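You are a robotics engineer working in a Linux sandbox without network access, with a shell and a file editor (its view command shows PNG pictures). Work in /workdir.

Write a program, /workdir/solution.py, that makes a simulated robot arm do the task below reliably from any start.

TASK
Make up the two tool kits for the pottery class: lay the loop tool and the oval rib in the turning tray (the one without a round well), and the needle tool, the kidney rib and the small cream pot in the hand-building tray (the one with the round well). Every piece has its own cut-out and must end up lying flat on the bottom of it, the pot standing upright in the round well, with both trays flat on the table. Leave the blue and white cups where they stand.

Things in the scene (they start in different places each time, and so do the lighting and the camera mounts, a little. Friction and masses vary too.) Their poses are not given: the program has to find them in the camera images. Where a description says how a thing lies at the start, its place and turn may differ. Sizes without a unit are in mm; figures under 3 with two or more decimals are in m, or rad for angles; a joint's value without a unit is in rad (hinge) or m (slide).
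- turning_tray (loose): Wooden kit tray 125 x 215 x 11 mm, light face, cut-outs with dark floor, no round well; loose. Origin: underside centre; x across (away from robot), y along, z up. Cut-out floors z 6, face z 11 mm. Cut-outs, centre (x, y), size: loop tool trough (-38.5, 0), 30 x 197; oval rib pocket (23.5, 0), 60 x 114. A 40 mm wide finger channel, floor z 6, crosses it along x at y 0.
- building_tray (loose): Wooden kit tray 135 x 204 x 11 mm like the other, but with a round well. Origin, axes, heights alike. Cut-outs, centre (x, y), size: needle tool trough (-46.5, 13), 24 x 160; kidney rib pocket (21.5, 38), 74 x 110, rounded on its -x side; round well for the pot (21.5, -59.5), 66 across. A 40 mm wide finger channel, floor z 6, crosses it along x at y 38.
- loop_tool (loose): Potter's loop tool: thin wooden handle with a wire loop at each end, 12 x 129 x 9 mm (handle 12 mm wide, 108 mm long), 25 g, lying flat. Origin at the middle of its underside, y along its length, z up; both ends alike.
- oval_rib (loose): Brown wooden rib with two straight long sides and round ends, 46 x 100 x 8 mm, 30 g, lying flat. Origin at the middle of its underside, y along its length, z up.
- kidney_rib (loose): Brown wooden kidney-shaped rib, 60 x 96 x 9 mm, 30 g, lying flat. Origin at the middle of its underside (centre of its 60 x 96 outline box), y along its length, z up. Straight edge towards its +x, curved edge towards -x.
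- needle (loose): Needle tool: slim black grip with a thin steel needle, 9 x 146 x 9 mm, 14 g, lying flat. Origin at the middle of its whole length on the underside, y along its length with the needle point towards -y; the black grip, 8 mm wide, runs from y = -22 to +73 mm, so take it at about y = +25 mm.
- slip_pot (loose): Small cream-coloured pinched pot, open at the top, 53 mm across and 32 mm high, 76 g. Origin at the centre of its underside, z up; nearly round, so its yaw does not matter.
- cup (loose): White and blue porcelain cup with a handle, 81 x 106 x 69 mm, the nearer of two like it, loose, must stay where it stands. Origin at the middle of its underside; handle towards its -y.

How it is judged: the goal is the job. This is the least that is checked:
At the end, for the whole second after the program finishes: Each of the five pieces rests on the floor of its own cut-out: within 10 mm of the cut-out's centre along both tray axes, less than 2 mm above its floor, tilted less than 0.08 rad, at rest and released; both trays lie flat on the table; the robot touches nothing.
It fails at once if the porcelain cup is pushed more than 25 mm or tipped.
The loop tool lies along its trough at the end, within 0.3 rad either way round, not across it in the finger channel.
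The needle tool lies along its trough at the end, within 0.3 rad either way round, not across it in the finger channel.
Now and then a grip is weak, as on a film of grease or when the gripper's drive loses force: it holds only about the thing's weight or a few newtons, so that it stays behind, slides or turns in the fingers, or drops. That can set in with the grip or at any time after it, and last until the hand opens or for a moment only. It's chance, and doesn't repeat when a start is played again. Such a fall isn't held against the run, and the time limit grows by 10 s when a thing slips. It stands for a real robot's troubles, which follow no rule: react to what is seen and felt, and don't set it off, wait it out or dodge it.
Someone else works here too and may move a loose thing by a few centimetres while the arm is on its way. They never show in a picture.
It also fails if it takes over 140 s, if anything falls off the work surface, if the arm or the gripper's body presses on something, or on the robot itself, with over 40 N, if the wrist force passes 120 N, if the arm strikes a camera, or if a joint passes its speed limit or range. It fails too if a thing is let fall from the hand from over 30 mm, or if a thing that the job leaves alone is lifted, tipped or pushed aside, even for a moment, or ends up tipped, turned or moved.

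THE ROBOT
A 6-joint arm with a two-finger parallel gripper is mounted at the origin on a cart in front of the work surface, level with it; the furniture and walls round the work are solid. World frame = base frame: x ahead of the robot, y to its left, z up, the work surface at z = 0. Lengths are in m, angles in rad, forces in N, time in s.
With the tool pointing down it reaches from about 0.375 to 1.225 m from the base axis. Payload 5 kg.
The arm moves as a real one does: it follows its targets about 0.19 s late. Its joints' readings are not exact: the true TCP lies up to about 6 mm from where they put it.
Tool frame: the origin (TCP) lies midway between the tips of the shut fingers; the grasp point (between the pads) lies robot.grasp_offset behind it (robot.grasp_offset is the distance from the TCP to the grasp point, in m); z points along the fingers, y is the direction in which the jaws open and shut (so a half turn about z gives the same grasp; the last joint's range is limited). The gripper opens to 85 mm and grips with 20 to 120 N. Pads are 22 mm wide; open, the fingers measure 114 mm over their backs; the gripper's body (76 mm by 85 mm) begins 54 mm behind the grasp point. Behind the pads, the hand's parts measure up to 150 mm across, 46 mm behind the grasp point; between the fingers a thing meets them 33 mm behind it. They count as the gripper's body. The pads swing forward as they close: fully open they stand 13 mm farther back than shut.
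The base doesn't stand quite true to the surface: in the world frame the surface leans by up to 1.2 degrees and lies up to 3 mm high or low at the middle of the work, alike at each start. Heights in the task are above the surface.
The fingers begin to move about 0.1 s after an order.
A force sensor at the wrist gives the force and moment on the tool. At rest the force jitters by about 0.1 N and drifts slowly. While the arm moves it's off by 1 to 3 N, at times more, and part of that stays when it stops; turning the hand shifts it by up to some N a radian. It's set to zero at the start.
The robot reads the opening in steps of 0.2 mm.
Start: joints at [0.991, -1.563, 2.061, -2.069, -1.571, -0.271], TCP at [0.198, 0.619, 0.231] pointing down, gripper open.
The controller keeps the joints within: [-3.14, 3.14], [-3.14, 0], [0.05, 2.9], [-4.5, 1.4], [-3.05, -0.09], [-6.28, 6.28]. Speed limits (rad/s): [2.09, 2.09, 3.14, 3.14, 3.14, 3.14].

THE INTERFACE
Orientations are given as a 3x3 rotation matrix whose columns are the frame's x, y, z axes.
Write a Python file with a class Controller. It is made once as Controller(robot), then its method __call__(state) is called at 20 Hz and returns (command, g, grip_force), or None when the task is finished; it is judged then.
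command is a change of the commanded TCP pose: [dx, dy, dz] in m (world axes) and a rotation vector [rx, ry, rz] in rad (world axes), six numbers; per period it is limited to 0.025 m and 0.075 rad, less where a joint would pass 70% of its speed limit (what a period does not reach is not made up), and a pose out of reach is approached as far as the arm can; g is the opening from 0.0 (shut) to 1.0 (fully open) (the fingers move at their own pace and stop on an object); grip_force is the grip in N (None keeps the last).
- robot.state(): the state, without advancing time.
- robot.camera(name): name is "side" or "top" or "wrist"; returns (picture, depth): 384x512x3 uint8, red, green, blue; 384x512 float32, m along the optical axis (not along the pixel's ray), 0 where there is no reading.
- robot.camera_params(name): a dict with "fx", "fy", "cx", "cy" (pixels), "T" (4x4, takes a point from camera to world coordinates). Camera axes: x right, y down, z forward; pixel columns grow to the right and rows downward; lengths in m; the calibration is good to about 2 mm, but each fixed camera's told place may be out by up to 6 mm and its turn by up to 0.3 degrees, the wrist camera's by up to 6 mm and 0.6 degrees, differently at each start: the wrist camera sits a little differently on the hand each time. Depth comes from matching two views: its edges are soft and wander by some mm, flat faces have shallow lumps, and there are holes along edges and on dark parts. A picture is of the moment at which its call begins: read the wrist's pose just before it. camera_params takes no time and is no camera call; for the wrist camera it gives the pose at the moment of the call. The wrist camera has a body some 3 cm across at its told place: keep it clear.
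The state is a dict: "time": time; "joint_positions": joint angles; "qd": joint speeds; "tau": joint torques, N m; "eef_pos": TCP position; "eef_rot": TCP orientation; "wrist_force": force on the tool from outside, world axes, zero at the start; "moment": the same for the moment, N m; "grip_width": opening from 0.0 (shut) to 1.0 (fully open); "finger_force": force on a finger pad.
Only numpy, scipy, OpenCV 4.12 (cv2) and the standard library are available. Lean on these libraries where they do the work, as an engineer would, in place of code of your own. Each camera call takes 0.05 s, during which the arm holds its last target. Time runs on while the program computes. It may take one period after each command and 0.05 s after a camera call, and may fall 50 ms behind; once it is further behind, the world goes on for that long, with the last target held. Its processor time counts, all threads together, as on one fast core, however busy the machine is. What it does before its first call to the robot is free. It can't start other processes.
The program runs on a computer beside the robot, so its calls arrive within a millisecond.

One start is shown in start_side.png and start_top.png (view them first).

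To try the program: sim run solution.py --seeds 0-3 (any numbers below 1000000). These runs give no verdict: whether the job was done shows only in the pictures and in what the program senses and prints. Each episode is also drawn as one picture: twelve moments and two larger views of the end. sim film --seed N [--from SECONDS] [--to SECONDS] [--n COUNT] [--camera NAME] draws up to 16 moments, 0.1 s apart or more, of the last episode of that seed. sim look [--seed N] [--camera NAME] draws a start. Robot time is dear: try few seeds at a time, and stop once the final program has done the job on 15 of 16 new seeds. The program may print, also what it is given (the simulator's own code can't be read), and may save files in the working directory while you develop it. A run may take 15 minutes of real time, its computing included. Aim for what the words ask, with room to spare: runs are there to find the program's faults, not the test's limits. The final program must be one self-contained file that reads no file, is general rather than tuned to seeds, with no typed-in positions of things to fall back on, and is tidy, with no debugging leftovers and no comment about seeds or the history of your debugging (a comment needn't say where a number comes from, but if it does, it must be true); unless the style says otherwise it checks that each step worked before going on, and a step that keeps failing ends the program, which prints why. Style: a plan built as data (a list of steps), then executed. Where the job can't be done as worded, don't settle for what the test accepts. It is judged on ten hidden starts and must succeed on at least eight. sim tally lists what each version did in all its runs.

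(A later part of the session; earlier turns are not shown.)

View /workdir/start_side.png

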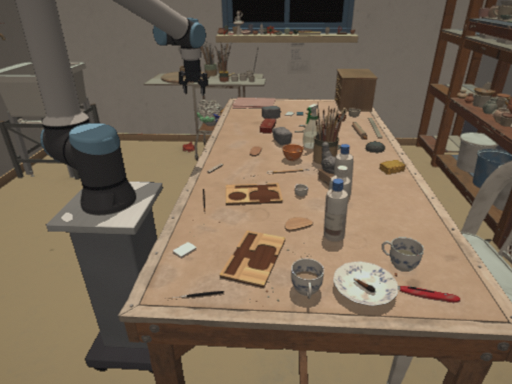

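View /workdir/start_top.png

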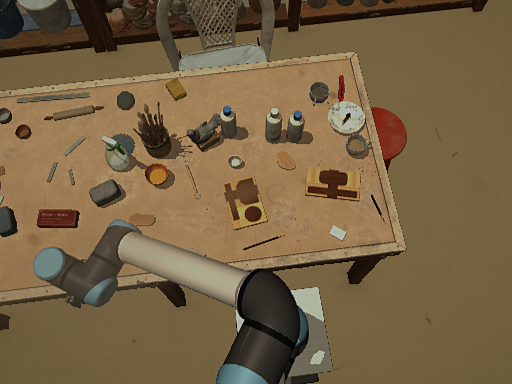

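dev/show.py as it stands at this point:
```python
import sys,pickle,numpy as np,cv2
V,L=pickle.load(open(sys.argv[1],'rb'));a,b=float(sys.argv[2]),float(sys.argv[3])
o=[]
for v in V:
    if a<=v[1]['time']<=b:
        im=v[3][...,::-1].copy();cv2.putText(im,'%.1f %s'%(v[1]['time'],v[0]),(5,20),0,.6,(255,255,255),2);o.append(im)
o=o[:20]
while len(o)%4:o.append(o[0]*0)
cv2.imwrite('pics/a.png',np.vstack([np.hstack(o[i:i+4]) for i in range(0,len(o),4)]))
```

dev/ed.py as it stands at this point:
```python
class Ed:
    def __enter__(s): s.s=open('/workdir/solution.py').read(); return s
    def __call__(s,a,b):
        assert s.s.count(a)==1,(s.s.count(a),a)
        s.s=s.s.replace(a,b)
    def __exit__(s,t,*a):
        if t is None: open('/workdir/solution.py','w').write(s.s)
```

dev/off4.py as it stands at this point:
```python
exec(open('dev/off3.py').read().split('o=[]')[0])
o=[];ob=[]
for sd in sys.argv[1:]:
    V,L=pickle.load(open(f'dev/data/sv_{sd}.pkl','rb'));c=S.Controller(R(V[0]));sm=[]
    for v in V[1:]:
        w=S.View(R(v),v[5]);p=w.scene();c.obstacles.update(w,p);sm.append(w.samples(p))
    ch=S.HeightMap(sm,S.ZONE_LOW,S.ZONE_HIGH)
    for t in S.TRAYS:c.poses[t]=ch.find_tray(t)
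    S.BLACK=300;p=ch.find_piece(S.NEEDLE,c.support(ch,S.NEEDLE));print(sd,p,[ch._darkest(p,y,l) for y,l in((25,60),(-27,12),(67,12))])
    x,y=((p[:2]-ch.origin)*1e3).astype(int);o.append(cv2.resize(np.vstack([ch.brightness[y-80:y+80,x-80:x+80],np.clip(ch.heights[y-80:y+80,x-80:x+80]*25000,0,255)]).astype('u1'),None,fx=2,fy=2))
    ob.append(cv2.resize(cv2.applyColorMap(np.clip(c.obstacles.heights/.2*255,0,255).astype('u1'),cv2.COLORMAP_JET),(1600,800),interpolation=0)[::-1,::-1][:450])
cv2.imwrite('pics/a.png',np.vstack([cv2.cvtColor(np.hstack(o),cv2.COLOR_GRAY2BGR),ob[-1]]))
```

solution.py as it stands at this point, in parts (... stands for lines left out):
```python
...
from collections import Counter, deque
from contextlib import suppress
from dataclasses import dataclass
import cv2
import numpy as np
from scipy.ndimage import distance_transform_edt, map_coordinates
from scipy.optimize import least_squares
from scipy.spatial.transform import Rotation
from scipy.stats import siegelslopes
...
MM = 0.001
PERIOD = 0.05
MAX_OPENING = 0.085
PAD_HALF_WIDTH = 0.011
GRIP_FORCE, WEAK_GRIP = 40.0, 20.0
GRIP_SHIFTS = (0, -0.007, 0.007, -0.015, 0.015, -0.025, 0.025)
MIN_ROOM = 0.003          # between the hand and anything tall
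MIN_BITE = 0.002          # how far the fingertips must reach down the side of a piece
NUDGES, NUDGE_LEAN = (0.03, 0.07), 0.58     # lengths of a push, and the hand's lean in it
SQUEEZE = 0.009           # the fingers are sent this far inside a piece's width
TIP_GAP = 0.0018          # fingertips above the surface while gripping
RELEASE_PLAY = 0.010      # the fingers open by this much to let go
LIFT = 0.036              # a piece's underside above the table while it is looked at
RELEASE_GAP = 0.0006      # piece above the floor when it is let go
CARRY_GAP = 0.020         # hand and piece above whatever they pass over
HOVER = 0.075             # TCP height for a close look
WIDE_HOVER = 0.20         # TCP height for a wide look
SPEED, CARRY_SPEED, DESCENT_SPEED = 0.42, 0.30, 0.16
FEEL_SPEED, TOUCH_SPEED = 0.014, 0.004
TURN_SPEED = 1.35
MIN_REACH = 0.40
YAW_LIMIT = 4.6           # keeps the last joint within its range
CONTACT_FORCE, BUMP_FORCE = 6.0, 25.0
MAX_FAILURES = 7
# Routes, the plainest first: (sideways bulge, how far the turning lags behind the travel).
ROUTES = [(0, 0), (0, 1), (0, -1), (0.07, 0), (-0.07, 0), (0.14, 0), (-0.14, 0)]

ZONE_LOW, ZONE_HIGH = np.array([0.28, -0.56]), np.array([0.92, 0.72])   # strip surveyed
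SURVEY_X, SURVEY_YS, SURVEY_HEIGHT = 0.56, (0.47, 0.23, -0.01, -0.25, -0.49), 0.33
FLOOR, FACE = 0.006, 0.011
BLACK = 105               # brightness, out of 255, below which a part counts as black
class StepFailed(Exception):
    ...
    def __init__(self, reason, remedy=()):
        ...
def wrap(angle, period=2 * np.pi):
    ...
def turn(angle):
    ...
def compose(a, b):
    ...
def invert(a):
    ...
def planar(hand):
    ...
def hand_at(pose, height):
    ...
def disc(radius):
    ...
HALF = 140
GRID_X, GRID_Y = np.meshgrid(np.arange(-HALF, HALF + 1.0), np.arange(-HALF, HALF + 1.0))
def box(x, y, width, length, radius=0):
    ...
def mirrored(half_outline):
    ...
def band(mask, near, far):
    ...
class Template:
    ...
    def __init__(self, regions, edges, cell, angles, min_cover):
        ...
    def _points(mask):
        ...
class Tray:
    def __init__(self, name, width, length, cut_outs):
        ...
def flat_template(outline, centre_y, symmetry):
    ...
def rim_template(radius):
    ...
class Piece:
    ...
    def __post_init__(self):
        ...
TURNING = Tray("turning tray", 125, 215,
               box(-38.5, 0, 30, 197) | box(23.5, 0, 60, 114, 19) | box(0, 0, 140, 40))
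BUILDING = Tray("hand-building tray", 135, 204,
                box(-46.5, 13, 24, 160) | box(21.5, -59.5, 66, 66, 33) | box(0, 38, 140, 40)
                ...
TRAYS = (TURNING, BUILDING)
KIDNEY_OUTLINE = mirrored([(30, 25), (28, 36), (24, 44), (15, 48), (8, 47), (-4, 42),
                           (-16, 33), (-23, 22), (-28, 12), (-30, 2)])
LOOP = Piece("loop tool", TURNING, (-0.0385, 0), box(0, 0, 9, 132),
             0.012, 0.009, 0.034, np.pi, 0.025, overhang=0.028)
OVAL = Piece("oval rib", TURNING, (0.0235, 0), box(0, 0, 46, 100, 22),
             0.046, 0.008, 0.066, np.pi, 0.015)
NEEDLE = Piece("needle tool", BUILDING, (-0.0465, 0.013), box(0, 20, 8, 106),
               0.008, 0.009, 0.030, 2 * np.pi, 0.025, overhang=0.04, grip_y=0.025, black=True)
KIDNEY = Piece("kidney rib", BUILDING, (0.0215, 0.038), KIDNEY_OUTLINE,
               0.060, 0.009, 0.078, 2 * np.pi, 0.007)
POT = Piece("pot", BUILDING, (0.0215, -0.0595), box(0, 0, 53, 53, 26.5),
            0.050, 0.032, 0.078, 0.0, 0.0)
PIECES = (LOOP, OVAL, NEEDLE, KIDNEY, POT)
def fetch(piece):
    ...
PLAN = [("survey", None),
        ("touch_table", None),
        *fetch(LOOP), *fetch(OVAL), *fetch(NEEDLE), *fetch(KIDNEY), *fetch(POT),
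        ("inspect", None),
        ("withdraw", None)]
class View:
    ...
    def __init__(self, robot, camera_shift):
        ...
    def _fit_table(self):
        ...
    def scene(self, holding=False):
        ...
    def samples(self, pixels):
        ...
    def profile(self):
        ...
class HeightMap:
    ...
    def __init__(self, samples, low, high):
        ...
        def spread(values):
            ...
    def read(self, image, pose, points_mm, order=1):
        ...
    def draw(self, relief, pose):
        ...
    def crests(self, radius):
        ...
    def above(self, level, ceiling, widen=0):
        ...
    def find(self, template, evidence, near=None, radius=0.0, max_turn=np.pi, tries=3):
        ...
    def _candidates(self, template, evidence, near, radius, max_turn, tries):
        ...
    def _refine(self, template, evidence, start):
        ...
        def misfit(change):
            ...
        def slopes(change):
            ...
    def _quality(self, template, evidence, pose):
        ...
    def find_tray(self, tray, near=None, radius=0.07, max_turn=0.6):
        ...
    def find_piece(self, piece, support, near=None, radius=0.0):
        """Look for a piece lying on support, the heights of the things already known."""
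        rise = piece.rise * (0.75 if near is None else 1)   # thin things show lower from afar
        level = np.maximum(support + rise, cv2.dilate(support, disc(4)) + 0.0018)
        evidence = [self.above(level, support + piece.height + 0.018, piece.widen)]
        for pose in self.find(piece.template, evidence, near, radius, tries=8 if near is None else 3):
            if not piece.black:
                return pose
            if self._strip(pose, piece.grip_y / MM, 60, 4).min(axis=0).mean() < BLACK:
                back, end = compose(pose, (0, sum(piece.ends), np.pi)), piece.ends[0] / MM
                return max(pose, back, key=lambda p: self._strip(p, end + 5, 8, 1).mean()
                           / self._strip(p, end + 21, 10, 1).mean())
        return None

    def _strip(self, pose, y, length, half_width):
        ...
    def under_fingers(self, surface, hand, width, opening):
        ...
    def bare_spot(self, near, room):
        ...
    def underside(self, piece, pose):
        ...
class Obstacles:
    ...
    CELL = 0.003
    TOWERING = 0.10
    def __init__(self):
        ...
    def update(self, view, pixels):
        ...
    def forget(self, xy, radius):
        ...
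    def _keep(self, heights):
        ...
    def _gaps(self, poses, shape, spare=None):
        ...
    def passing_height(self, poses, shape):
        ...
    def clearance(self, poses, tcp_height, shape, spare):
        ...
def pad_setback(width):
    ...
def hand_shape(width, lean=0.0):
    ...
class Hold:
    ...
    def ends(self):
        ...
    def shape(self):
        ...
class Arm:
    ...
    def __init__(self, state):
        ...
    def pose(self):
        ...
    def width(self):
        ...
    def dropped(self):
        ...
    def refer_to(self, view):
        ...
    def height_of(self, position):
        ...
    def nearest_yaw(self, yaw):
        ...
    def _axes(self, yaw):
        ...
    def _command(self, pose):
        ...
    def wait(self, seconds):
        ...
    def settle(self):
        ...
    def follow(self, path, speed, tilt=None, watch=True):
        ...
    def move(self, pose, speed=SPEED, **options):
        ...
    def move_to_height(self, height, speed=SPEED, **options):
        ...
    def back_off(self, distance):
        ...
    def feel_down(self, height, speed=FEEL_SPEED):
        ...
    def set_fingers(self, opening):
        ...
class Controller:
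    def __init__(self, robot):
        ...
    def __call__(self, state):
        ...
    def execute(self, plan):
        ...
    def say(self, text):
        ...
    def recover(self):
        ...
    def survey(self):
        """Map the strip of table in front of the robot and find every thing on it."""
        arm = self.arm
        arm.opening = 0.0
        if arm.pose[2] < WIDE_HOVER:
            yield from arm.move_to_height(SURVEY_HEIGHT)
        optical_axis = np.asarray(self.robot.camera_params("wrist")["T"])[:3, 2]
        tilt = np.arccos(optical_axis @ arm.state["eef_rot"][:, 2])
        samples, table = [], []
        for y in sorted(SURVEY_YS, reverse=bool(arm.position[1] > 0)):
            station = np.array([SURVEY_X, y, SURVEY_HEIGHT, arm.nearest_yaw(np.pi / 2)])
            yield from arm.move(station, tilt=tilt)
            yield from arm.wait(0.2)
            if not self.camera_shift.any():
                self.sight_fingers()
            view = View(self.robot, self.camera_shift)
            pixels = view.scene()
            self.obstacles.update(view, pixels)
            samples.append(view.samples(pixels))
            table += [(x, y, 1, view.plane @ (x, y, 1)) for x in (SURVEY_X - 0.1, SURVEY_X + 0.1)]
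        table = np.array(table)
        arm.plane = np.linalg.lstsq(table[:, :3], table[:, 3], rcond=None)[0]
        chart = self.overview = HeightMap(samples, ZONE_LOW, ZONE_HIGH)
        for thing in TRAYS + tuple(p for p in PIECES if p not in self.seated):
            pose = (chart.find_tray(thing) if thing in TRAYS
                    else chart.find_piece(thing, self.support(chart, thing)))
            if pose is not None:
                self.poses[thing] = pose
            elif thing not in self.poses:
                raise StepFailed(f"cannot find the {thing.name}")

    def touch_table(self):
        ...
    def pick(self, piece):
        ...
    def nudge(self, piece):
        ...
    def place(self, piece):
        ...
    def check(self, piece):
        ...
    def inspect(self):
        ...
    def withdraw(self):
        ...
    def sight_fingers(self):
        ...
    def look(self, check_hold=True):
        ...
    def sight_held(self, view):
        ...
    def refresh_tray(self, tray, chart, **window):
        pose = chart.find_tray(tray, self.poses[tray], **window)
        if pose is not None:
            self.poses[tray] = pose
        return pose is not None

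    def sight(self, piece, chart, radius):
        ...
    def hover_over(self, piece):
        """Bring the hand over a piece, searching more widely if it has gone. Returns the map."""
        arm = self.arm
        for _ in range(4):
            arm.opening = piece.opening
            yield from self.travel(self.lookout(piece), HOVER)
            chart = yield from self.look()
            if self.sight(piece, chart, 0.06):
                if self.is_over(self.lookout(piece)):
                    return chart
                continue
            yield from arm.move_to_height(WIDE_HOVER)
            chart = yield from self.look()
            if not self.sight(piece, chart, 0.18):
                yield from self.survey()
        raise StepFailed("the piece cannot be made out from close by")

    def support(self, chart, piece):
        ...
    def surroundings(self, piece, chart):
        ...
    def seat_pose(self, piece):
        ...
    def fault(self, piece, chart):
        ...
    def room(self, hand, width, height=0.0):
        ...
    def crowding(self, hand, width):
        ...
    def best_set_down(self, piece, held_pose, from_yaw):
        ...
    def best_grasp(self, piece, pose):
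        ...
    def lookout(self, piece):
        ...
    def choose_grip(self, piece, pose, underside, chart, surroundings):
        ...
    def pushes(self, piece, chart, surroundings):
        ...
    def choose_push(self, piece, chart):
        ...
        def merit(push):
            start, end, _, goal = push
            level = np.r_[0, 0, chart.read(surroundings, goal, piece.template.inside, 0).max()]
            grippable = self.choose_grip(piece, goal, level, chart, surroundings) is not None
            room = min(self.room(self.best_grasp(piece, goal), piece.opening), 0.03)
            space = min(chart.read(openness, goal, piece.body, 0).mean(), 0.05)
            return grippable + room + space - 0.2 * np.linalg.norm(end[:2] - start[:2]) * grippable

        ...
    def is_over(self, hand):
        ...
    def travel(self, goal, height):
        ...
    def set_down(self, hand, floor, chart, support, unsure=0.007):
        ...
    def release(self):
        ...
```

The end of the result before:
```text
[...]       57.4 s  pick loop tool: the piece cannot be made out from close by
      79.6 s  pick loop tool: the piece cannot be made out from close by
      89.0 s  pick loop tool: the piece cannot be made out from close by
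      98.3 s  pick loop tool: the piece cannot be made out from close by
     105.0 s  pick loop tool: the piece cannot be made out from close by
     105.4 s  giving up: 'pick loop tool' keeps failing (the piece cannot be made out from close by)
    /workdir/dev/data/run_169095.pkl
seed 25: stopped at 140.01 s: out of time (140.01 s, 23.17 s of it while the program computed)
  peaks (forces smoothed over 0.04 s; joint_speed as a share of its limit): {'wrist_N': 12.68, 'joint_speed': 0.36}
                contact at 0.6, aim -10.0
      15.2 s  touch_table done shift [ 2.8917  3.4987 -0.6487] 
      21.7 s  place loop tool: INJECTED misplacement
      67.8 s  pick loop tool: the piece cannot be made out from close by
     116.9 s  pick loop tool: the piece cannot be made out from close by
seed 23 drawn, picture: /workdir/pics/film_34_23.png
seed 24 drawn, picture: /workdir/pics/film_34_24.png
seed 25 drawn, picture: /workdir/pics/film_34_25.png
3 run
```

```bash
cd /workdir; python3 dev/show.py dev/data/run_168904.pkl 58 72; sim film --seed 24 --from 22.2 --to 24 --n 2 --camera wrist; sim film --seed 25 --from 22.5 --to 24.3 --n 2 --camera wrist; python3 -c "
import cv2,glob,numpy as np
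a=[cv2.imread(glob.glob('pics/part_*_%d.png'%s)[-1]) for s in (24,25)];cv2.imwrite('pics/b.png',np.vstack(a))"; rm dev/data/run_169095.pkl
```

View /workdir/pics/a.png

View /workdir/pics/b.png

```text
picture: /workdir/pics/part_2_24.png
picture: /workdir/pics/part_3_25.png
```

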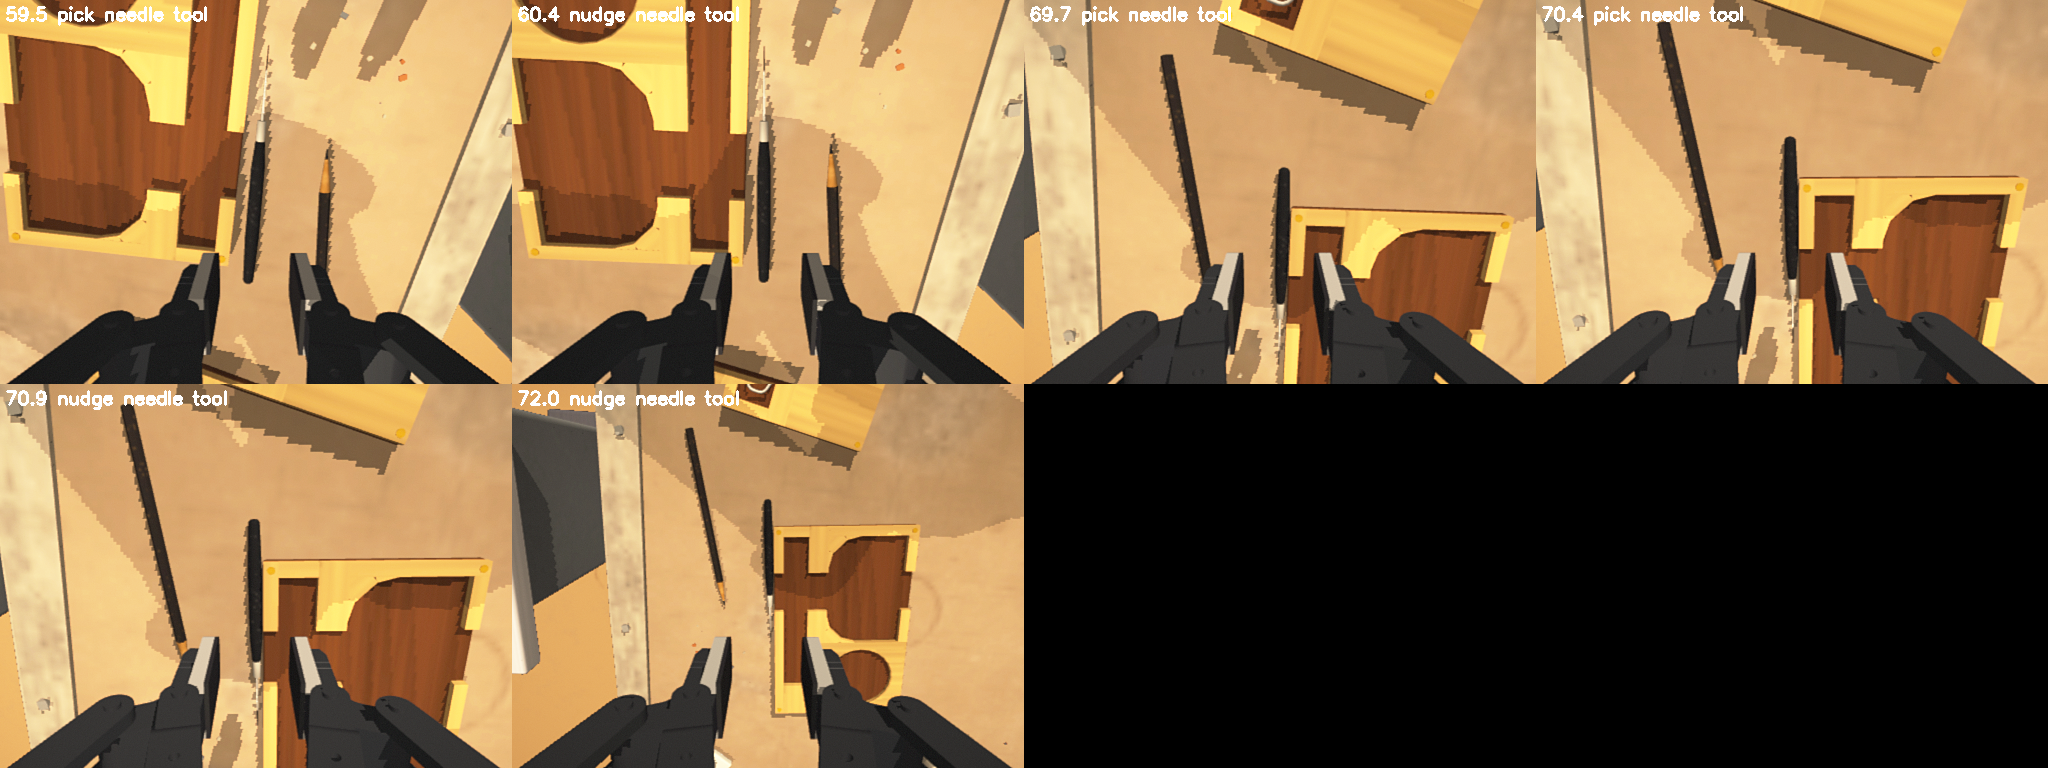

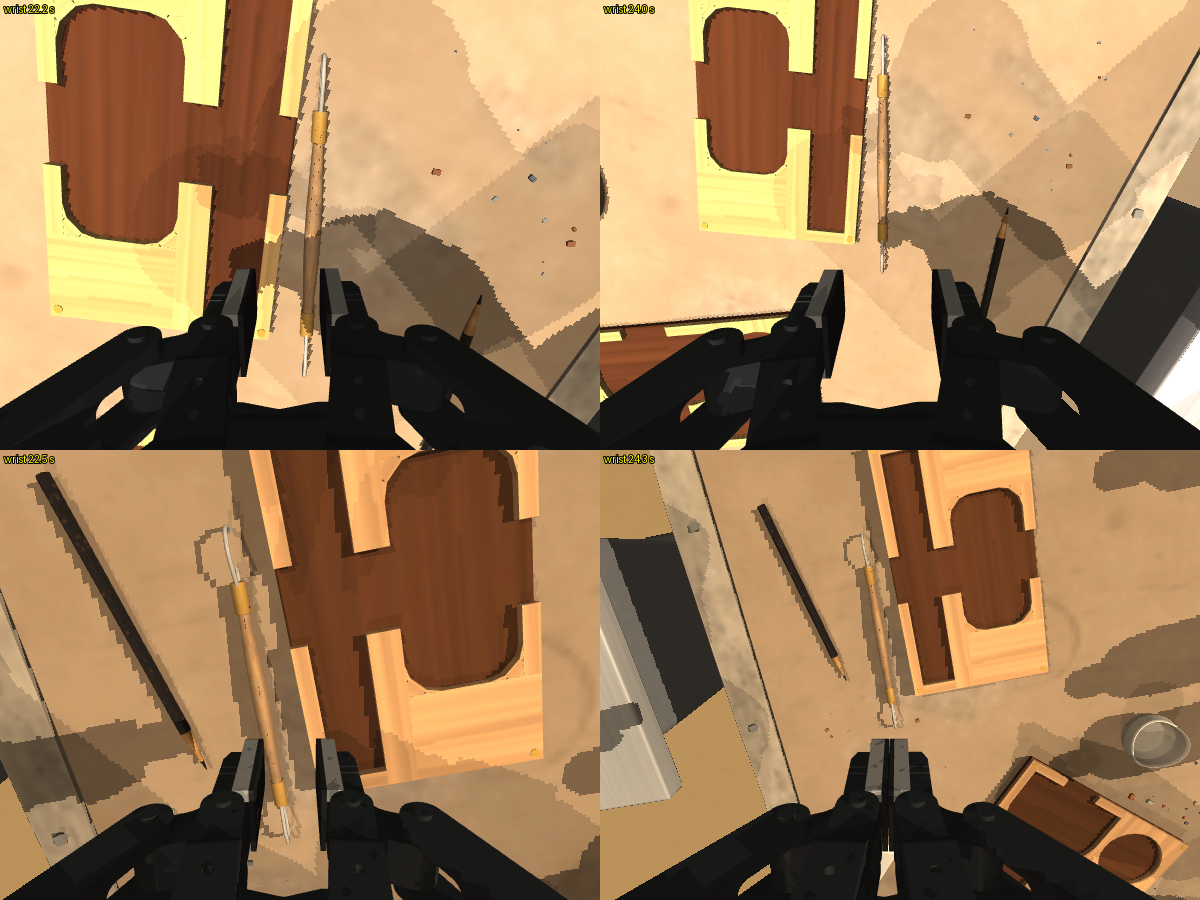

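```bash
cd /workdir/dev; python3 - <<'E'
from ed import Ed
with Ed() as r:
    r('''        evidence = [self.above(level, support + piece.height + 0.018, piece.widen)]
        for pose in self.find(piece.template, evidence, near,''','''        evidence = self.above(level, support + piece.height + 0.018, piece.widen)
        evidence[(self.heights > support + rise) & (evidence < 0)] = 0   # a wall's soft edge?
        for pose in self.find(piece.template, [evidence], near,''')
    r('MAX_FAILURES = 7','MAX_FAILURES = 6')
    r('''            if not self.sight(piece, chart, 0.18):
                yield from self.survey()
''','''            if not self.sight(piece, chart, 0.18):
                yield from self.survey()
                if not self.overview.found[piece]:
                    raise StepFailed("the piece is not to be seen lying flat anywhere")
''')
    r('''            if pose is not None:
                self.poses[thing] = pose
''','''            chart.found[thing] = pose is not None
            if pose is not None:
                self.poses[thing] = pose
''')
    r('''            return grippable + room + space - 0.2 * np.linalg.norm(end[:2] - start[:2]) * grippable
''','''            return grippable + room + space - 0.05 * np.linalg.norm(end[:2] - start[:2])
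''')
E
cd ..; cat > dev/off7.py <<'E'
exec(open('dev/off3.py').read().split('o=[]')[0])
N={t.name:t for t in S.TRAYS+S.PIECES};n=0;worst={}
for f in sys.argv[1:]:
  V,L=pickle.load(open(f,'rb'))
  for v in V:
    a,_,nm=v[0].partition(' ')
    if a in('pick','check','nudge') and not v[6] and v[1]['eef_pos'][2]<.25:
        c=S.Controller(R(v));c.poses={N[k]:x for k,x in v[7].items()};w=S.View(R(v),v[5]);ch=S.HeightMap([w.samples(w.scene())],w.hand[:2]-.2,w.hand[:2]+.2)
        P=N[nm];ok=c.sight(P,ch,.06);n+=1
        if not ok:print(f,round(v[1]['time'],1),v[0],'MISS',Q[-3:][0][1:])
        else:
            q=max((x for x in Q[-3:] if len(x[2])==len(P.template.regions)),key=lambda x:x[1]);worst.setdefault((a,nm),[]).append(min(y for y in q[2] if y is not None))
print(n);[print(k,sorted(v)[:4]) for k,v in worst.items()]
E
python3 dev/off7.py dev/data/run_* dev/old/run_16[56]*; wc -l solution.py; sed -n '330,640p' solution.py
```

```bash
cd /workdir; sed -n '640,925p' solution.py; awk 'length>100{print FNR": "length}' solution.py
```

```text
dev/data/run_168904.pkl 69.7 pick needle tool MISS (0.0, [1.0, 1.0, 0.1, 1.0, 1.0, 0.9, 1.0, 1.0, 1.0, 1.0, 1.0])
dev/data/run_168904.pkl 70.9 nudge needle tool MISS (0.0, [1.0, 1.0, 0.0, 1.0, 1.0, 0.9, 1.0, 1.0, 0.9, 1.0, 1.0])
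dev/data/run_168904.pkl 72.0 nudge needle tool MISS (0.0, [1.0, 1.0, 1.0, 1.0, 1.0, 0.9, 1.0, 1.0, -0.1, 1.0, 1.0])
dev/data/run_168904.pkl 83.7 pick needle tool MISS (0.0, [1.0, 1.0, 1.0, 1.0, 1.0, 1.0, 1.0, 1.0, 0.2, 1.0, 1.0])
dev/data/run_168904.pkl 84.8 pick needle tool MISS (0.0, [1.0, 1.0, -0.0, 1.0, 1.0, 0.9, 1.0, 1.0, 1.0, 1.0, 1.0])
dev/old/run_166642.pkl 44.4 pick needle tool MISS (0.0, [-0.1, 1.0, 0.7, 0.9, 1.0, 1.0, 1.0, 1.0, 1.0, 1.0, 1.0])
117
('pick', 'loop tool') [0.8, 0.8, 0.9, 1.0]
('check', 'loop tool') [1.0, 1.0, 1.0, 1.0]
('pick', 'oval rib') [0.6, 0.6, 1.0, 1.0]
('nudge', 'oval rib') [1.0, 1.0]
('check', 'oval rib') [1.0, 1.0, 1.0, 1.0]
('pick', 'needle tool') [0.3, 0.4, 0.4, 0.5]
('nudge', 'needle tool') [0.2, 0.7]
('check', 'needle tool') [0.6, 0.7, 0.7, 0.7]
('pick', 'kidney rib') [1.0, 1.0, 1.0, 1.0]
('check', 'kidney rib') [1.0, 1.0, 1.0, 1.0]
('pick', 'pot') [0.7, 0.8, 0.8, 0.8]
('check', 'pot') [0.8, 0.9, 0.9, 0.9]
('nudge', 'kidney rib') [1.0]
1208 solution.py

    def read(self, image, pose, points_mm, order=1):
        """An image of this map at points given in the frame of pose."""
        cells = points_mm @ turn(pose[2]).T + (pose[:2] - self.origin) / MM
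        return map_coordinates(image, cells.T[::-1], order=order, prefilter=False)

    def draw(self, relief, pose):
        linear = turn(pose[2])
        warp = np.c_[linear, (pose[:2] - self.origin) / MM - linear @ [HALF, HALF]]
        return cv2.warpAffine(relief, warp, self.size)

    def crests(self, radius):
        """The heights with every ridge widened by radius, in mm."""
        return cv2.dilate(self.heights * self.known, disc(radius))

    def above(self, level, ceiling, widen=0):
        """Evidence: +1 above level, -1 below it, 0 where unseen or over ceiling."""
        evidence = np.clip((self.crests(widen) - level) / 0.0015, -1, 1)
        return (evidence * (self.known & (self.heights < ceiling))).astype(np.float32)

    def find(self, template, evidence, near=None, radius=0.0, max_turn=np.pi, tries=3):
        """The poses at which the template fits the evidence, the best first."""
        fits = []
        for start in self._candidates(template, evidence, near, radius, max_turn, tries):
            pose = self._refine(template, evidence, start)
            quality = self._quality(template, evidence, pose)
            if quality > 0:
                fits.append((quality, pose))
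        return [pose for _, pose in sorted(fits, key=lambda fit: -fit[0])]

    def _candidates(self, template, evidence, near, radius, max_turn, tries):
        cell, pad = template.cell, template.reach
        coarse = cv2.blur(cv2.merge(evidence), (cell | 1, cell | 1))[::cell, ::cell]
        low, high = np.zeros(2, int), np.array(coarse.shape[1::-1])
        if near is not None:
            centre = (near[:2] - self.origin) / (cell * MM)
            low = np.clip(centre - radius / (cell * MM), 0, high - 1).astype(int)
            high = np.clip(centre + radius / (cell * MM) + 1, low + 1, high).astype(int)
        coarse = cv2.copyMakeBorder(coarse, pad, pad, pad, pad, cv2.BORDER_CONSTANT, value=0)
        coarse = coarse[low[1]:high[1] + 2 * pad, low[0]:high[0] + 2 * pad]
        best, best_angle = np.zeros((2, *(high - low)[::-1]), np.float32)
        period = template.angles[-1] + np.radians(4)
        for angle, turned in zip(template.angles, template.turned):
            if near is None or abs(wrap(angle - near[2], period)) <= max_turn:
                score = cv2.matchTemplate(coarse, turned, cv2.TM_CCORR)
                best_angle[score > best] = angle
                np.maximum(best, score, out=best)
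        for _ in range(tries):
            _, score, _, (col, row) = cv2.minMaxLoc(best)
            if score <= 0:
                return
            angle = best_angle[row, col]
            yield np.r_[self.origin + (low + (col, row)) * cell * MM, angle]
            along = (turn(angle)[:, 1] * pad).astype(int)
            cv2.line(best, (col, row) - along, (col, row) + along, 0, 30 // cell)

    def _refine(self, template, evidence, start):
        scale = np.array([MM, MM, 0.02 if len(template.angles) > 1 else 0.0])
        smooth = [cv2.GaussianBlur(image, (0, 0), 1.0) for image in evidence]
        seen = [abs(self.read(cv2.erode((evidence[c] != 0).astype(np.uint8), disc(2)), start, p, 0))
                for c, p, _ in template.edges]

        def misfit(change):
            pose = start + change * scale
            return np.concatenate([(self.read(smooth[c], pose, points) - ideal) * use
                                   for (c, points, ideal), use in zip(template.edges, seen)]
                                  + [0.1 * change])

        def slopes(change):
            return np.stack([misfit(change + d) - misfit(change - d) for d in np.eye(3) / 2], 1)

        fit = least_squares(misfit, np.zeros(3), slopes, loss="soft_l1", f_scale=0.5,
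                            xtol=0.01, ftol=1e-4, max_nfev=15)
        return start + fit.x * scale

    def _quality(self, template, evidence, pose):
        """Positive if enough regions are in view and each of those agrees with the evidence."""
        cover, agreement = [], []
        for channel, sign, points in template.regions:
            values = self.read(evidence[channel], pose, points, 0)
            cover.append(np.mean(values != 0))
            if cover[-1] > 0.15:
                agreement.append(sign * values[values != 0].mean())
        if np.mean(cover) < template.min_cover or min(agreement) < 0.2:
            return 0.0
        return np.mean(agreement) * np.mean(cover)

    def find_tray(self, tray, near=None, radius=0.07, max_turn=0.6):
        evidence = [self.above(0.0085, 0.0128), self.above(0.0042, 0.02)]
        fits = self.find(tray.template, evidence, near, radius, max_turn, tries=2)
        return fits[0] if fits else None

    def find_piece(self, piece, support, near=None, radius=0.0):
        """Look for a piece lying on support, the heights of the things already known."""
        rise = piece.rise * (0.75 if near is None else 1)   # thin things show lower from afar
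        level = np.maximum(support + rise, cv2.dilate(support, disc(4)) + 0.0018)
        evidence = self.above(level, support + piece.height + 0.018, piece.widen)
        evidence[(self.heights > support + rise) & (evidence < 0)] = 0   # a wall's soft edge?
        for pose in self.find(piece.template, [evidence], near, radius, tries=8 if near is None else 3):
            if not piece.black:
                return pose
            if self._strip(pose, piece.grip_y / MM, 60, 4).min(axis=0).mean() < BLACK:
                back, end = compose(pose, (0, sum(piece.ends), np.pi)), piece.ends[0] / MM
                return max(pose, back, key=lambda p: self._strip(p, end + 5, 8, 1).mean()
                           / self._strip(p, end + 21, 10, 1).mean())
        return None

    def _strip(self, pose, y, length, half_width):
        """The brightness, as (across, along), on a stretch of a rod's axis; lengths in mm."""
        grid = np.mgrid[-half_width:half_width + 1, -length // 2:length // 2]
        brightness = np.maximum(self.brightness * self.known, 20)   # holes lie on dark parts
        return self.read(brightness, pose, grid.reshape(2, -1).T + (0, y), 0).reshape(grid.shape[1:])

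    def under_fingers(self, surface, hand, width, opening):
        """The highest point of surface under the fingertips as they move between two openings."""
        xs, ys = np.meshgrid(np.arange(-12, 13), np.arange(width / 2, opening / 2 + 0.009, MM) / MM)
        points = np.c_[xs.ravel(), ys.ravel()]
        return self.read(surface, hand, np.vstack([points, -points]), 0).max()

    def bare_spot(self, near, room):
        """The nearest place within reach that has only bare table for room around it."""
        bare = (self.known & (abs(self.heights) < 0.002)).astype(np.uint8)
        distance = cv2.distanceTransform(np.pad(bare, 1), cv2.DIST_L2, 3)[1:-1, 1:-1] * MM
        spots = self.origin + np.argwhere(distance >= room)[:, ::-1] * MM
        spots = spots[np.hypot(*spots.T) > MIN_REACH]
        if not len(spots):
            raise StepFailed("there is no bare spot on the table")
        return spots[np.argmin(np.linalg.norm(spots - near, axis=1))]

    def underside(self, piece, pose):
        """The plane on which a piece lies, told from its top: height = plane @ (x, y, 1), own frame."""
        points, widen = piece.template.inside, 5 if piece.round else 0
        if piece.width < 0.02:      # a rod is highest along its axis
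            points, widen = np.unique(points * (0, 1), axis=0), 2
        crest = self.read(self.crests(widen), pose, points, 0)
        seen = self.read(self.known.astype(np.uint8), pose, points, 0) > 0
        basis = np.c_[points * MM, np.ones(len(points))]
        plane = np.linalg.lstsq(basis[seen], crest[seen], rcond=None)[0]
        if piece.round:     # its rim is too uneven to show a tilt
            plane[:2] = 0
        plane[2] -= piece.crest
        return plane if plane[2] > 0.002 else np.zeros(3)


class Obstacles:
    """The greatest height seen in each cell of the surveyed strip."""
    CELL = 0.003
    TOWERING = 0.10

    def __init__(self):
        self.heights = np.zeros(np.ceil((ZONE_HIGH - ZONE_LOW) / self.CELL).astype(int))
        self.centres = ZONE_LOW + (np.dstack(np.indices(self.heights.shape)) + 0.5) * self.CELL
        self.tall = np.zeros((0, 3))    # (x, y, height) of the cells that stand above the trays

    def update(self, view, pixels):
        jump = cv2.morphologyEx(view.depth, cv2.MORPH_GRADIENT, np.ones((3, 3), np.uint8))
        pixels = pixels & (jump < 0.03)
        cells = np.floor((view.points[pixels][:, :2] - ZONE_LOW) / self.CELL).astype(int)
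        inside = ((cells >= 0) & (cells < self.heights.shape)).all(axis=1)
        new = np.full(self.heights.shape, -np.inf)
        np.maximum.at(new, tuple(cells[inside].T), view.heights[pixels][inside])
        self._keep(np.where(abs(new) < 0.017, new, np.maximum(self.heights, new)))

    def forget(self, xy, radius):
        self._keep(self.heights * (np.linalg.norm(self.centres - xy, axis=2) > radius))

    def _keep(self, heights):
        self.heights = heights
        self.tall = np.c_[self.centres[heights > 0.018], heights[heights > 0.018]]
        self.tall[self.tall[:, 2] > self.TOWERING, 2] += 0.08   # their tops may be out of view

    def _gaps(self, poses, shape, spare=None):
        """For poses x boxes x cells: the sideways gap, and the TCP height that passes over."""
        poses, xy = np.array(poses), self.tall[:, :2]
        close = ((xy > poses[:, :2].min(axis=0) - 0.2) & (xy < poses[:, :2].max(axis=0) + 0.2)).all(1)
        if spare is not None:   # a pot that is to be handled is no obstacle
            close &= (np.linalg.norm(xy - spare, axis=1) > 0.042) | (self.tall[:, 2] > 0.045)
        x, y = np.array([turn(-p[2]) @ (xy[close] - p[:2]).T for p in poses]).swapaxes(0, 1)
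        centre, half_x, half_y, radius, underside = shape.T[:, :, None]
        dx, dy = abs(x[:, None] - centre) - half_x + radius, abs(y[:, None]) - half_y + radius
        gap = np.hypot(np.maximum(dx, 0), np.maximum(dy, 0)) + np.minimum(np.maximum(dx, dy), 0)
        return gap - radius, np.broadcast_to(self.tall[close, 2] - underside, gap.shape)

    def passing_height(self, poses, shape):
        """The lowest TCP height for a route. It may skirt tall things as closely as its ends do."""
        gap, height = self._gaps(poses, shape)
        tightest = gap[[0, -1]][height[[0, -1]] > self.TOWERING].min(initial=1.0)
        margin = np.where(height > self.TOWERING, np.clip(tightest - MM, 2 * MM, 0.015), 0.015)
        return height[gap < margin].max(initial=0.015) + CARRY_GAP

    def clearance(self, poses, tcp_height, shape, spare):
        gap, height = self._gaps(poses, shape, spare)
        return gap[height > tcp_height - 0.004].min(initial=0.1)


# ---------------------------------------------------------------- the hand

def pad_setback(width):
    """How far the fingertips stand behind the TCP at an opening: they swing on an arc."""
    return max(0.0572 - np.sqrt(0.0575 ** 2 - (width / 2 - 0.0055) ** 2), 0.0)


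def hand_shape(width, lean=0.0):
    """The hand, leaning towards its x, as rounded boxes.

    A box is (x of its centre, half size along x, along y, corner radius, underside above the TCP).
    """
    boxes = np.array([(0, 0.012, width / 2 + 0.0145, 0, 0),                 # fingers
                      (0, 0.020, width / 2 + 0.024, 0.008, 0.036),          # links
                      (0, 0.014, width / 2 + 0.033, 0, 0.048),
                      (0, 0.014, 0.064 + 0.13 * width, 0, 0.063),           # knuckles
                      (0, 0.038, 0.043, 0.015, 0.072),                      # body
                      (0, 0.060, 0.060, 0.060, 0.160),                      # wrist
                      (0.065, 0.038, 0.026, 0.015, 0.118)])                 # camera
    boxes[:, [0, 4]] = boxes[:, [0, 4]] @ turn(lean)
    boxes[:, 4] -= boxes[:, 1] * np.sin(lean)
    boxes[:, [1, 3]] *= np.cos(lean)
    return boxes


@dataclass
class Hold:
    """A piece in the hand."""
    piece: Piece
    pose: np.ndarray      # of the piece in the hand's plane frame
    tcp_height: float     # of the TCP above the piece's underside
    width: float          # of the fingers on the piece
    pitch: float = 0.0    # by which the piece rises towards the hand's x

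    def ends(self):
        """Where the piece begins and ends along the hand's x, midway between the fingers."""
        x, y = turn(self.pose[2]) @ self.piece.body.T * MM + self.pose[:2, None]
        x = x[abs(y - self.pose[1]) < 0.0015]
        return x.min(), x.max()

    def shape(self):
        rear, front = self.ends()
        half = (front - rear) / 2 + self.piece.overhang
        piece = ((front + rear) / 2, half, self.piece.width / 2 + 0.004, 0,
                 -self.tcp_height - abs(self.pitch) * half)
        return np.vstack([hand_shape(self.width), piece])


class Arm:
    """Motions as generators of commands; the commanded pose is tracked here."""

    def __init__(self, state):
        self.state = state
        self.position, self.axes = np.array(state["eef_pos"]), np.array(state["eef_rot"])
        self.yaw = np.arctan2(self.axes[1, 0], self.axes[0, 0])
        self.tilt = 0.0
        self.plane = np.zeros(3)    # the table: z = plane @ (x, y, 1)
        self.slope = np.zeros(2)    # its slope as last seen from close by
        self.opening = MAX_OPENING
        self.hold = None

    @property
    def pose(self):
        return np.r_[self.position[:2], self.height_of(self.position), self.yaw]

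    @property
    def width(self):
        return self.state["grip_width"] * MAX_OPENING

    @property
    def dropped(self):
        return self.hold is not None and self.width < self.hold.width - 0.005

    def refer_to(self, view):
        """Measure heights from the table as the view shows it under the hand."""
        self.slope = view.plane[:2]
        self.plane[2] += (view.plane - self.plane) @ np.r_[view.hand[:2], 1]

    def height_of(self, position):
        return position[2] - self.plane @ np.r_[position[:2], 1]

    def nearest_yaw(self, yaw):
        """The equivalent yaw that the last joint reaches with the least turning."""
        options = wrap(yaw) + 2 * np.pi * np.array([-1, 0, 1])
        options = options[abs(options) <= YAW_LIMIT]
        return options[np.argmin(abs(options - self.yaw))]

    def _axes(self, yaw):
        table = Rotation.from_rotvec([self.slope[1], -self.slope[0], 0])
        return (table * Rotation.from_euler("ZXY", [yaw, np.pi, self.tilt])).as_matrix()

    def _command(self, pose):
        """One period's step towards a hand pose, square to the table but for self.tilt."""
        step = np.r_[pose[:2], pose[2] + self.plane @ np.r_[pose[:2], 1]] - self.position
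        twist = Rotation.from_matrix(self._axes(pose[3]) @ self.axes.T).as_rotvec()
        step *= min(1, 0.0245 / (np.linalg.norm(step) + 1e-12))
        twist *= min(1, 0.074 / (np.linalg.norm(twist) + 1e-12))
        self.position = self.position + step
        self.axes = Rotation.from_rotvec(twist).as_matrix() @ self.axes
        self.yaw = pose[3]
        return np.r_[step, twist]

    def wait(self, seconds):
        for _ in range(round(seconds / PERIOD)):
            yield np.zeros(6)

    def settle(self):
        for _ in range(20):
            if np.linalg.norm(self.state["eef_pos"] - self.position) < 0.0012 \
                    and abs(self.state["qd"]).max() < 0.03:
                return
            yield np.zeros(6)
        self.position, self.axes = np.array(self.state["eef_pos"]), np.array(self.state["eef_rot"])

    def follow(self, path, speed, tilt=None, watch=True):
        """Follow evenly spaced hand poses from rest to rest, watching for bumps and drops."""
```

```text
        """Follow evenly spaced hand poses from rest to rest, watching for bumps and drops."""
        tilt = self.tilt if tilt is None else tilt
        steps = np.diff(path, axis=0) * (len(path) - 1)
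        length = np.linalg.norm(steps[:, :3], axis=1).max()
        angle = np.hypot(abs(steps[:, 3]).max(), tilt - self.tilt)
        cruise = max(length / speed, angle / TURN_SPEED, PERIOD)
        ramp = np.ones(int(np.clip(cruise / PERIOD, 3, 7)))
        rate = np.convolve(np.ones(int(np.ceil(cruise / PERIOD))), ramp)
        force, start_tilt = np.array(self.state["wrist_force"]), self.tilt
        knots = np.linspace(0, 1, len(path))
        for s in np.cumsum(rate) / rate.sum():
            pose = np.array([np.interp(s, knots, column) for column in np.transpose(path)])
            self.tilt = start_tilt + s * (tilt - start_tilt)
            yield self._command(pose)
            if watch and np.linalg.norm(self.state["wrist_force"] - force) > BUMP_FORCE:
                yield from self.back_off(0.01)
                raise StepFailed("the hand bumped into something")
            if watch and self.dropped:
                raise StepFailed("the piece slipped out of the fingers")

    def move(self, pose, speed=SPEED, **options):
        yield from self.follow(np.array([self.pose, pose]), speed, **options)

    def move_to_height(self, height, speed=SPEED, **options):
        yield from self.move(hand_at(planar(self.pose), height), speed, **options)

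    def back_off(self, distance):
        """Send the target back to just above where the hand really is."""
        actual = np.array(self.state["eef_pos"])
        yield self._command(np.r_[actual[:2], self.height_of(actual) + distance, self.yaw])

    def feel_down(self, height, speed=FEEL_SPEED):
        """Creep down to height. Returns the TCP's height if it meets something, else None."""
        force, pose, resting = self.state["wrist_force"][2], self.pose, 0
        while resting < 5:
            resting += pose[2] <= height
            pose[2] = max(pose[2] - speed * PERIOD, height)
            yield self._command(pose)
            if self.state["wrist_force"][2] - force > CONTACT_FORCE:
                contact = self.height_of(self.state["eef_pos"])
                yield from self.back_off(0.001)
                yield from self.wait(0.2)
                return contact
        return None

    def set_fingers(self, opening):
        self.opening = float(np.clip(opening, 0, MAX_OPENING))
        yield from self.wait(0.2)
        for _ in range(30):
            before = self.width
            yield from self.wait(0.1)
            if abs(self.width - before) < 0.0003:
                return


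# ---------------------------------------------------------------- the job

class Controller:
    def __init__(self, robot):
        self.robot = robot
        self.arm = None
        self.camera_shift = np.zeros(3)     # correction to the camera's told place, tool frame
        self.obstacles = Obstacles()
        self.overview = None
        self.poses = {}                     # where each tray and piece was last seen
        self.seated = {}                    # finished pieces, with their poses in their trays
        self.commands = self.execute(PLAN)

    def __call__(self, state):
        self.arm = self.arm or Arm(state)
        self.arm.state = state
        command = next(self.commands, None)
        if command is None:
            return None
        return command, self.arm.opening / MAX_OPENING, GRIP_FORCE

    def execute(self, plan):
        """Run the steps in turn. A step may return further steps, which are run next."""
        queue, failures = deque(plan), Counter()
        while queue:
            action, piece = queue.popleft()
            if piece in self.seated:
                continue
            label = f"{action} {piece.name}" if piece else action
            try:
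                step = getattr(self, action)
                further = yield from (step(piece) if piece else step())
                queue.extendleft(reversed(further or []))
            except StepFailed as failure:
                self.say(f"{label}: {failure}")
                yield from self.recover()
                failures[piece or action] += 1
                if failures[piece or action] >= MAX_FAILURES:
                    self.say(f"giving up: '{label}' keeps failing ({failure})")
                    return
                while piece and queue[0][1] is piece:
                    queue.popleft()
                retry = fetch(piece) if piece else [(action, None)]
                queue.extendleft(reversed(failure.remedy + retry))
        self.say("both kits are made up")

    def say(self, text):
        print(f"{self.arm.state['time']:6.1f} s  {text}")

    def recover(self):
        """Set down whatever is still held, and rise clear."""
        arm, hold = self.arm, self.arm.hold
        if hold:
            here = planar(arm.pose)
            pose = self.poses[hold.piece] = compose(here, hold.pose)
            with suppress(StepFailed):
                if not arm.dropped:
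                    chart = yield from self.look(check_hold=False)
                    support = self.support(chart, hold.piece)
                    floor = chart.read(support, pose, hold.piece.body, 0).max()
                    yield from self.set_down(here, floor, chart, support, unsure=0.02)
            if arm.hold and not arm.dropped:
                yield from arm.feel_down(hold.tcp_height + RELEASE_GAP)
                yield from self.release()
            arm.hold = None
        yield from arm.move_to_height(max(arm.pose[2], HOVER), DESCENT_SPEED, watch=False)

    # ------------------------------------------------------------ steps

    def survey(self):
        """Map the strip of table in front of the robot and find every thing on it."""
        arm = self.arm
        arm.opening = 0.0
        if arm.pose[2] < WIDE_HOVER:
            yield from arm.move_to_height(SURVEY_HEIGHT)
        optical_axis = np.asarray(self.robot.camera_params("wrist")["T"])[:3, 2]
        tilt = np.arccos(optical_axis @ arm.state["eef_rot"][:, 2])
        samples, table = [], []
        for y in sorted(SURVEY_YS, reverse=bool(arm.position[1] > 0)):
            station = np.array([SURVEY_X, y, SURVEY_HEIGHT, arm.nearest_yaw(np.pi / 2)])
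            yield from arm.move(station, tilt=tilt)
            yield from arm.wait(0.2)
            if not self.camera_shift.any():
                self.sight_fingers()
            view = View(self.robot, self.camera_shift)
            pixels = view.scene()
            self.obstacles.update(view, pixels)
            samples.append(view.samples(pixels))
            table += [(x, y, 1, view.plane @ (x, y, 1)) for x in (SURVEY_X - 0.1, SURVEY_X + 0.1)]
        table = np.array(table)
        arm.plane = np.linalg.lstsq(table[:, :3], table[:, 3], rcond=None)[0]
        chart = self.overview = HeightMap(samples, ZONE_LOW, ZONE_HIGH)
        for thing in TRAYS + tuple(p for p in PIECES if p not in self.seated):
            pose = (chart.find_tray(thing) if thing in TRAYS
                    else chart.find_piece(thing, self.support(chart, thing)))
            chart.found[thing] = pose is not None
            if pose is not None:
                self.poses[thing] = pose
            elif thing not in self.poses:
                raise StepFailed(f"cannot find the {thing.name}")

    def touch_table(self):
        """Correct the camera's told height by touching the table with the shut fingers."""
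        arm = self.arm
        spot = self.overview.bare_spot(self.poses[PIECES[0]][:2], 0.045)
        yield from self.travel(np.r_[spot, arm.yaw], HOVER)
        chart = yield from self.look()
        spot = chart.bare_spot(spot, 0.02)
        yield from self.travel(np.r_[spot, arm.yaw], HOVER)
        yield from arm.move_to_height(0.011, DESCENT_SPEED)
        contact = yield from arm.feel_down(-0.010, TOUCH_SPEED)
        if contact is None:
            raise StepFailed("the table is not where the camera shows it")
        self.camera_shift[2] -= contact
        arm.plane[2] += contact

    def pick(self, piece):
        arm = self.arm
        chart = yield from self.hover_over(piece)
        if not self.fault(piece, chart):
            return
        pose = self.poses[piece]
        plane = chart.underside(piece, pose)
        grip = self.choose_grip(piece, pose, plane, chart, self.surroundings(piece, chart))
        if grip is None:
            raise StepFailed("there is no room for the hand", remedy=[("nudge", piece)])
        grasp, tips, arm.opening = grip
        underside = plane @ np.r_[compose(invert(pose), grasp)[:2], 1]
        height = tips - pad_setback(piece.width)
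        yield from arm.move(hand_at(grasp, underside + piece.height + 0.02), DESCENT_SPEED)
        tips_over_top = underside + piece.height - pad_setback(arm.opening) + 0.003
        tips_over_top += abs(plane[0]) * piece.width / 2
        yield from arm.move_to_height(max(tips_over_top, height), DESCENT_SPEED)
        contact = yield from arm.feel_down(height)
        if contact is not None and contact > height + 0.002:
            raise StepFailed("a finger landed on something")
        opening, closing = arm.opening, max(piece.width - SQUEEZE, 0)
        yield from arm.set_fingers(closing)
        width, force = arm.width, arm.state["finger_force"]
        if not closing + 0.003 < width < piece.width + 0.009 or force < WEAK_GRIP:
            yield from arm.set_fingers(opening)
            raise StepFailed(f"poor grip: {width / MM:.0f} mm wide, {force:.0f} N")
        arm.hold = Hold(piece, compose(invert(grasp), pose), arm.pose[2] - underside, arm.width)
        if piece.round:
            self.obstacles.forget(pose[:2], 0.042)
        yield from arm.move_to_height(arm.pose[2] + LIFT, 0.10)
        yield from self.look()
        if arm.state["finger_force"] < WEAK_GRIP:
            raise StepFailed("the grip has gone weak")

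    def nudge(self, piece):
        """Push a hemmed-in piece into the open with the shut fingers, leaning over it."""
        arm = self.arm
        chart = yield from self.hover_over(piece)
        start, end, tips, goal = self.choose_push(piece, chart)
        height = tips + PAD_HALF_WIDTH * np.sin(NUDGE_LEAN)
        arm.opening = 0.0
        yield from self.travel(compose(end, (0.02, 0, 0)), HOVER)
        start[2] = end[2] = arm.yaw
        yield from arm.move(arm.pose, tilt=-NUDGE_LEAN)
        yield from arm.move(hand_at(start, height + piece.height + 0.015), DESCENT_SPEED)
        yield from arm.move_to_height(height + piece.height + 0.002, DESCENT_SPEED)
        if (yield from arm.feel_down(height)) is not None:
            raise StepFailed("the fingers landed on something")
        self.poses[piece] = goal
        yield from arm.move(hand_at(end, height), 0.04)
        yield from arm.settle()
        yield from arm.move(hand_at(compose(end, (-0.006, 0, 0)), height + 0.002), 0.04)
        yield from arm.move_to_height(HOVER, DESCENT_SPEED)
        yield from arm.move(hand_at(compose(end, (0.02, 0, 0)), HOVER), tilt=0.0)

    def place(self, piece):
        arm, hold = self.arm, self.arm.hold
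        target = self.best_set_down(piece, hold.pose, arm.yaw)[1]
        for _ in range(5):
            yield from self.travel(target, hold.tcp_height + LIFT)
            chart = yield from self.look()
            if not self.refresh_tray(piece.tray, chart):
                yield from arm.move_to_height(WIDE_HOVER, DESCENT_SPEED)
                chart = yield from self.look()
                if not self.refresh_tray(piece.tray, chart, radius=0.15, max_turn=np.pi):
                    raise StepFailed("the tray is not where it was")
                target = self.best_set_down(piece, hold.pose, arm.yaw)[1]
                continue
            target = self.best_set_down(piece, hold.pose, arm.yaw)[1]
            if self.is_over(target):
                break
        else:
            raise StepFailed("the tray's place does not hold steady")
        yield from self.set_down(target, FLOOR, chart, self.support(chart, piece))

    def check(self, piece):
        yield from self.arm.move_to_height(HOVER + 0.025, CARRY_SPEED, tilt=0.0)
        chart = yield from self.look()
        self.sight(piece, chart, 0.06)
        fault = self.fault(piece, chart)
        if fault:
            raise StepFailed(fault)

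    def inspect(self):
        """Look over both finished trays; a piece that has been disturbed is fetched again."""
        again = []
        for tray in reversed(TRAYS):
            x, y, yaw = self.poses[tray]
            across = self.arm.yaw + wrap(yaw - self.arm.yaw, np.pi)
            yield from self.travel(np.array([x, y, across]), WIDE_HOVER)
            chart = yield from self.look()
            if not self.refresh_tray(tray, chart, radius=0.15, max_turn=np.pi):
                raise StepFailed(f"the {tray.name} is not lying flat where it was")
            for piece in PIECES:
                if piece.tray is tray:
                    self.poses[piece] = self.seat_pose(piece)
                    self.sight(piece, chart, 0.06)
                    fault = self.fault(piece, chart)
                    if fault:
                        self.say(f"inspect {piece.name}: {fault}")
                        again += fetch(piece)
        return again

    def withdraw(self):
        yield from self.arm.move_to_height(WIDE_HOVER)
        yield from self.arm.settle()

    # ------------------------------------------------------------ looking

    def sight_fingers(self):
        """Correct the camera's told place sideways from where it sees the shut pads."""
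        view = View(self.robot, np.zeros(3))
        x, y, z = view.in_tool[view.valid].T
        near = (abs(x - PAD_HALF_WIDTH) < 0.02) & (abs(y) < 0.025) & (z < -0.012) & (z > -0.028)
        if self.arm.width > 0.002 or near.sum() < 200:
170: 101
428: 104
441: 101
460: 104
504: 102
1158: 101
```

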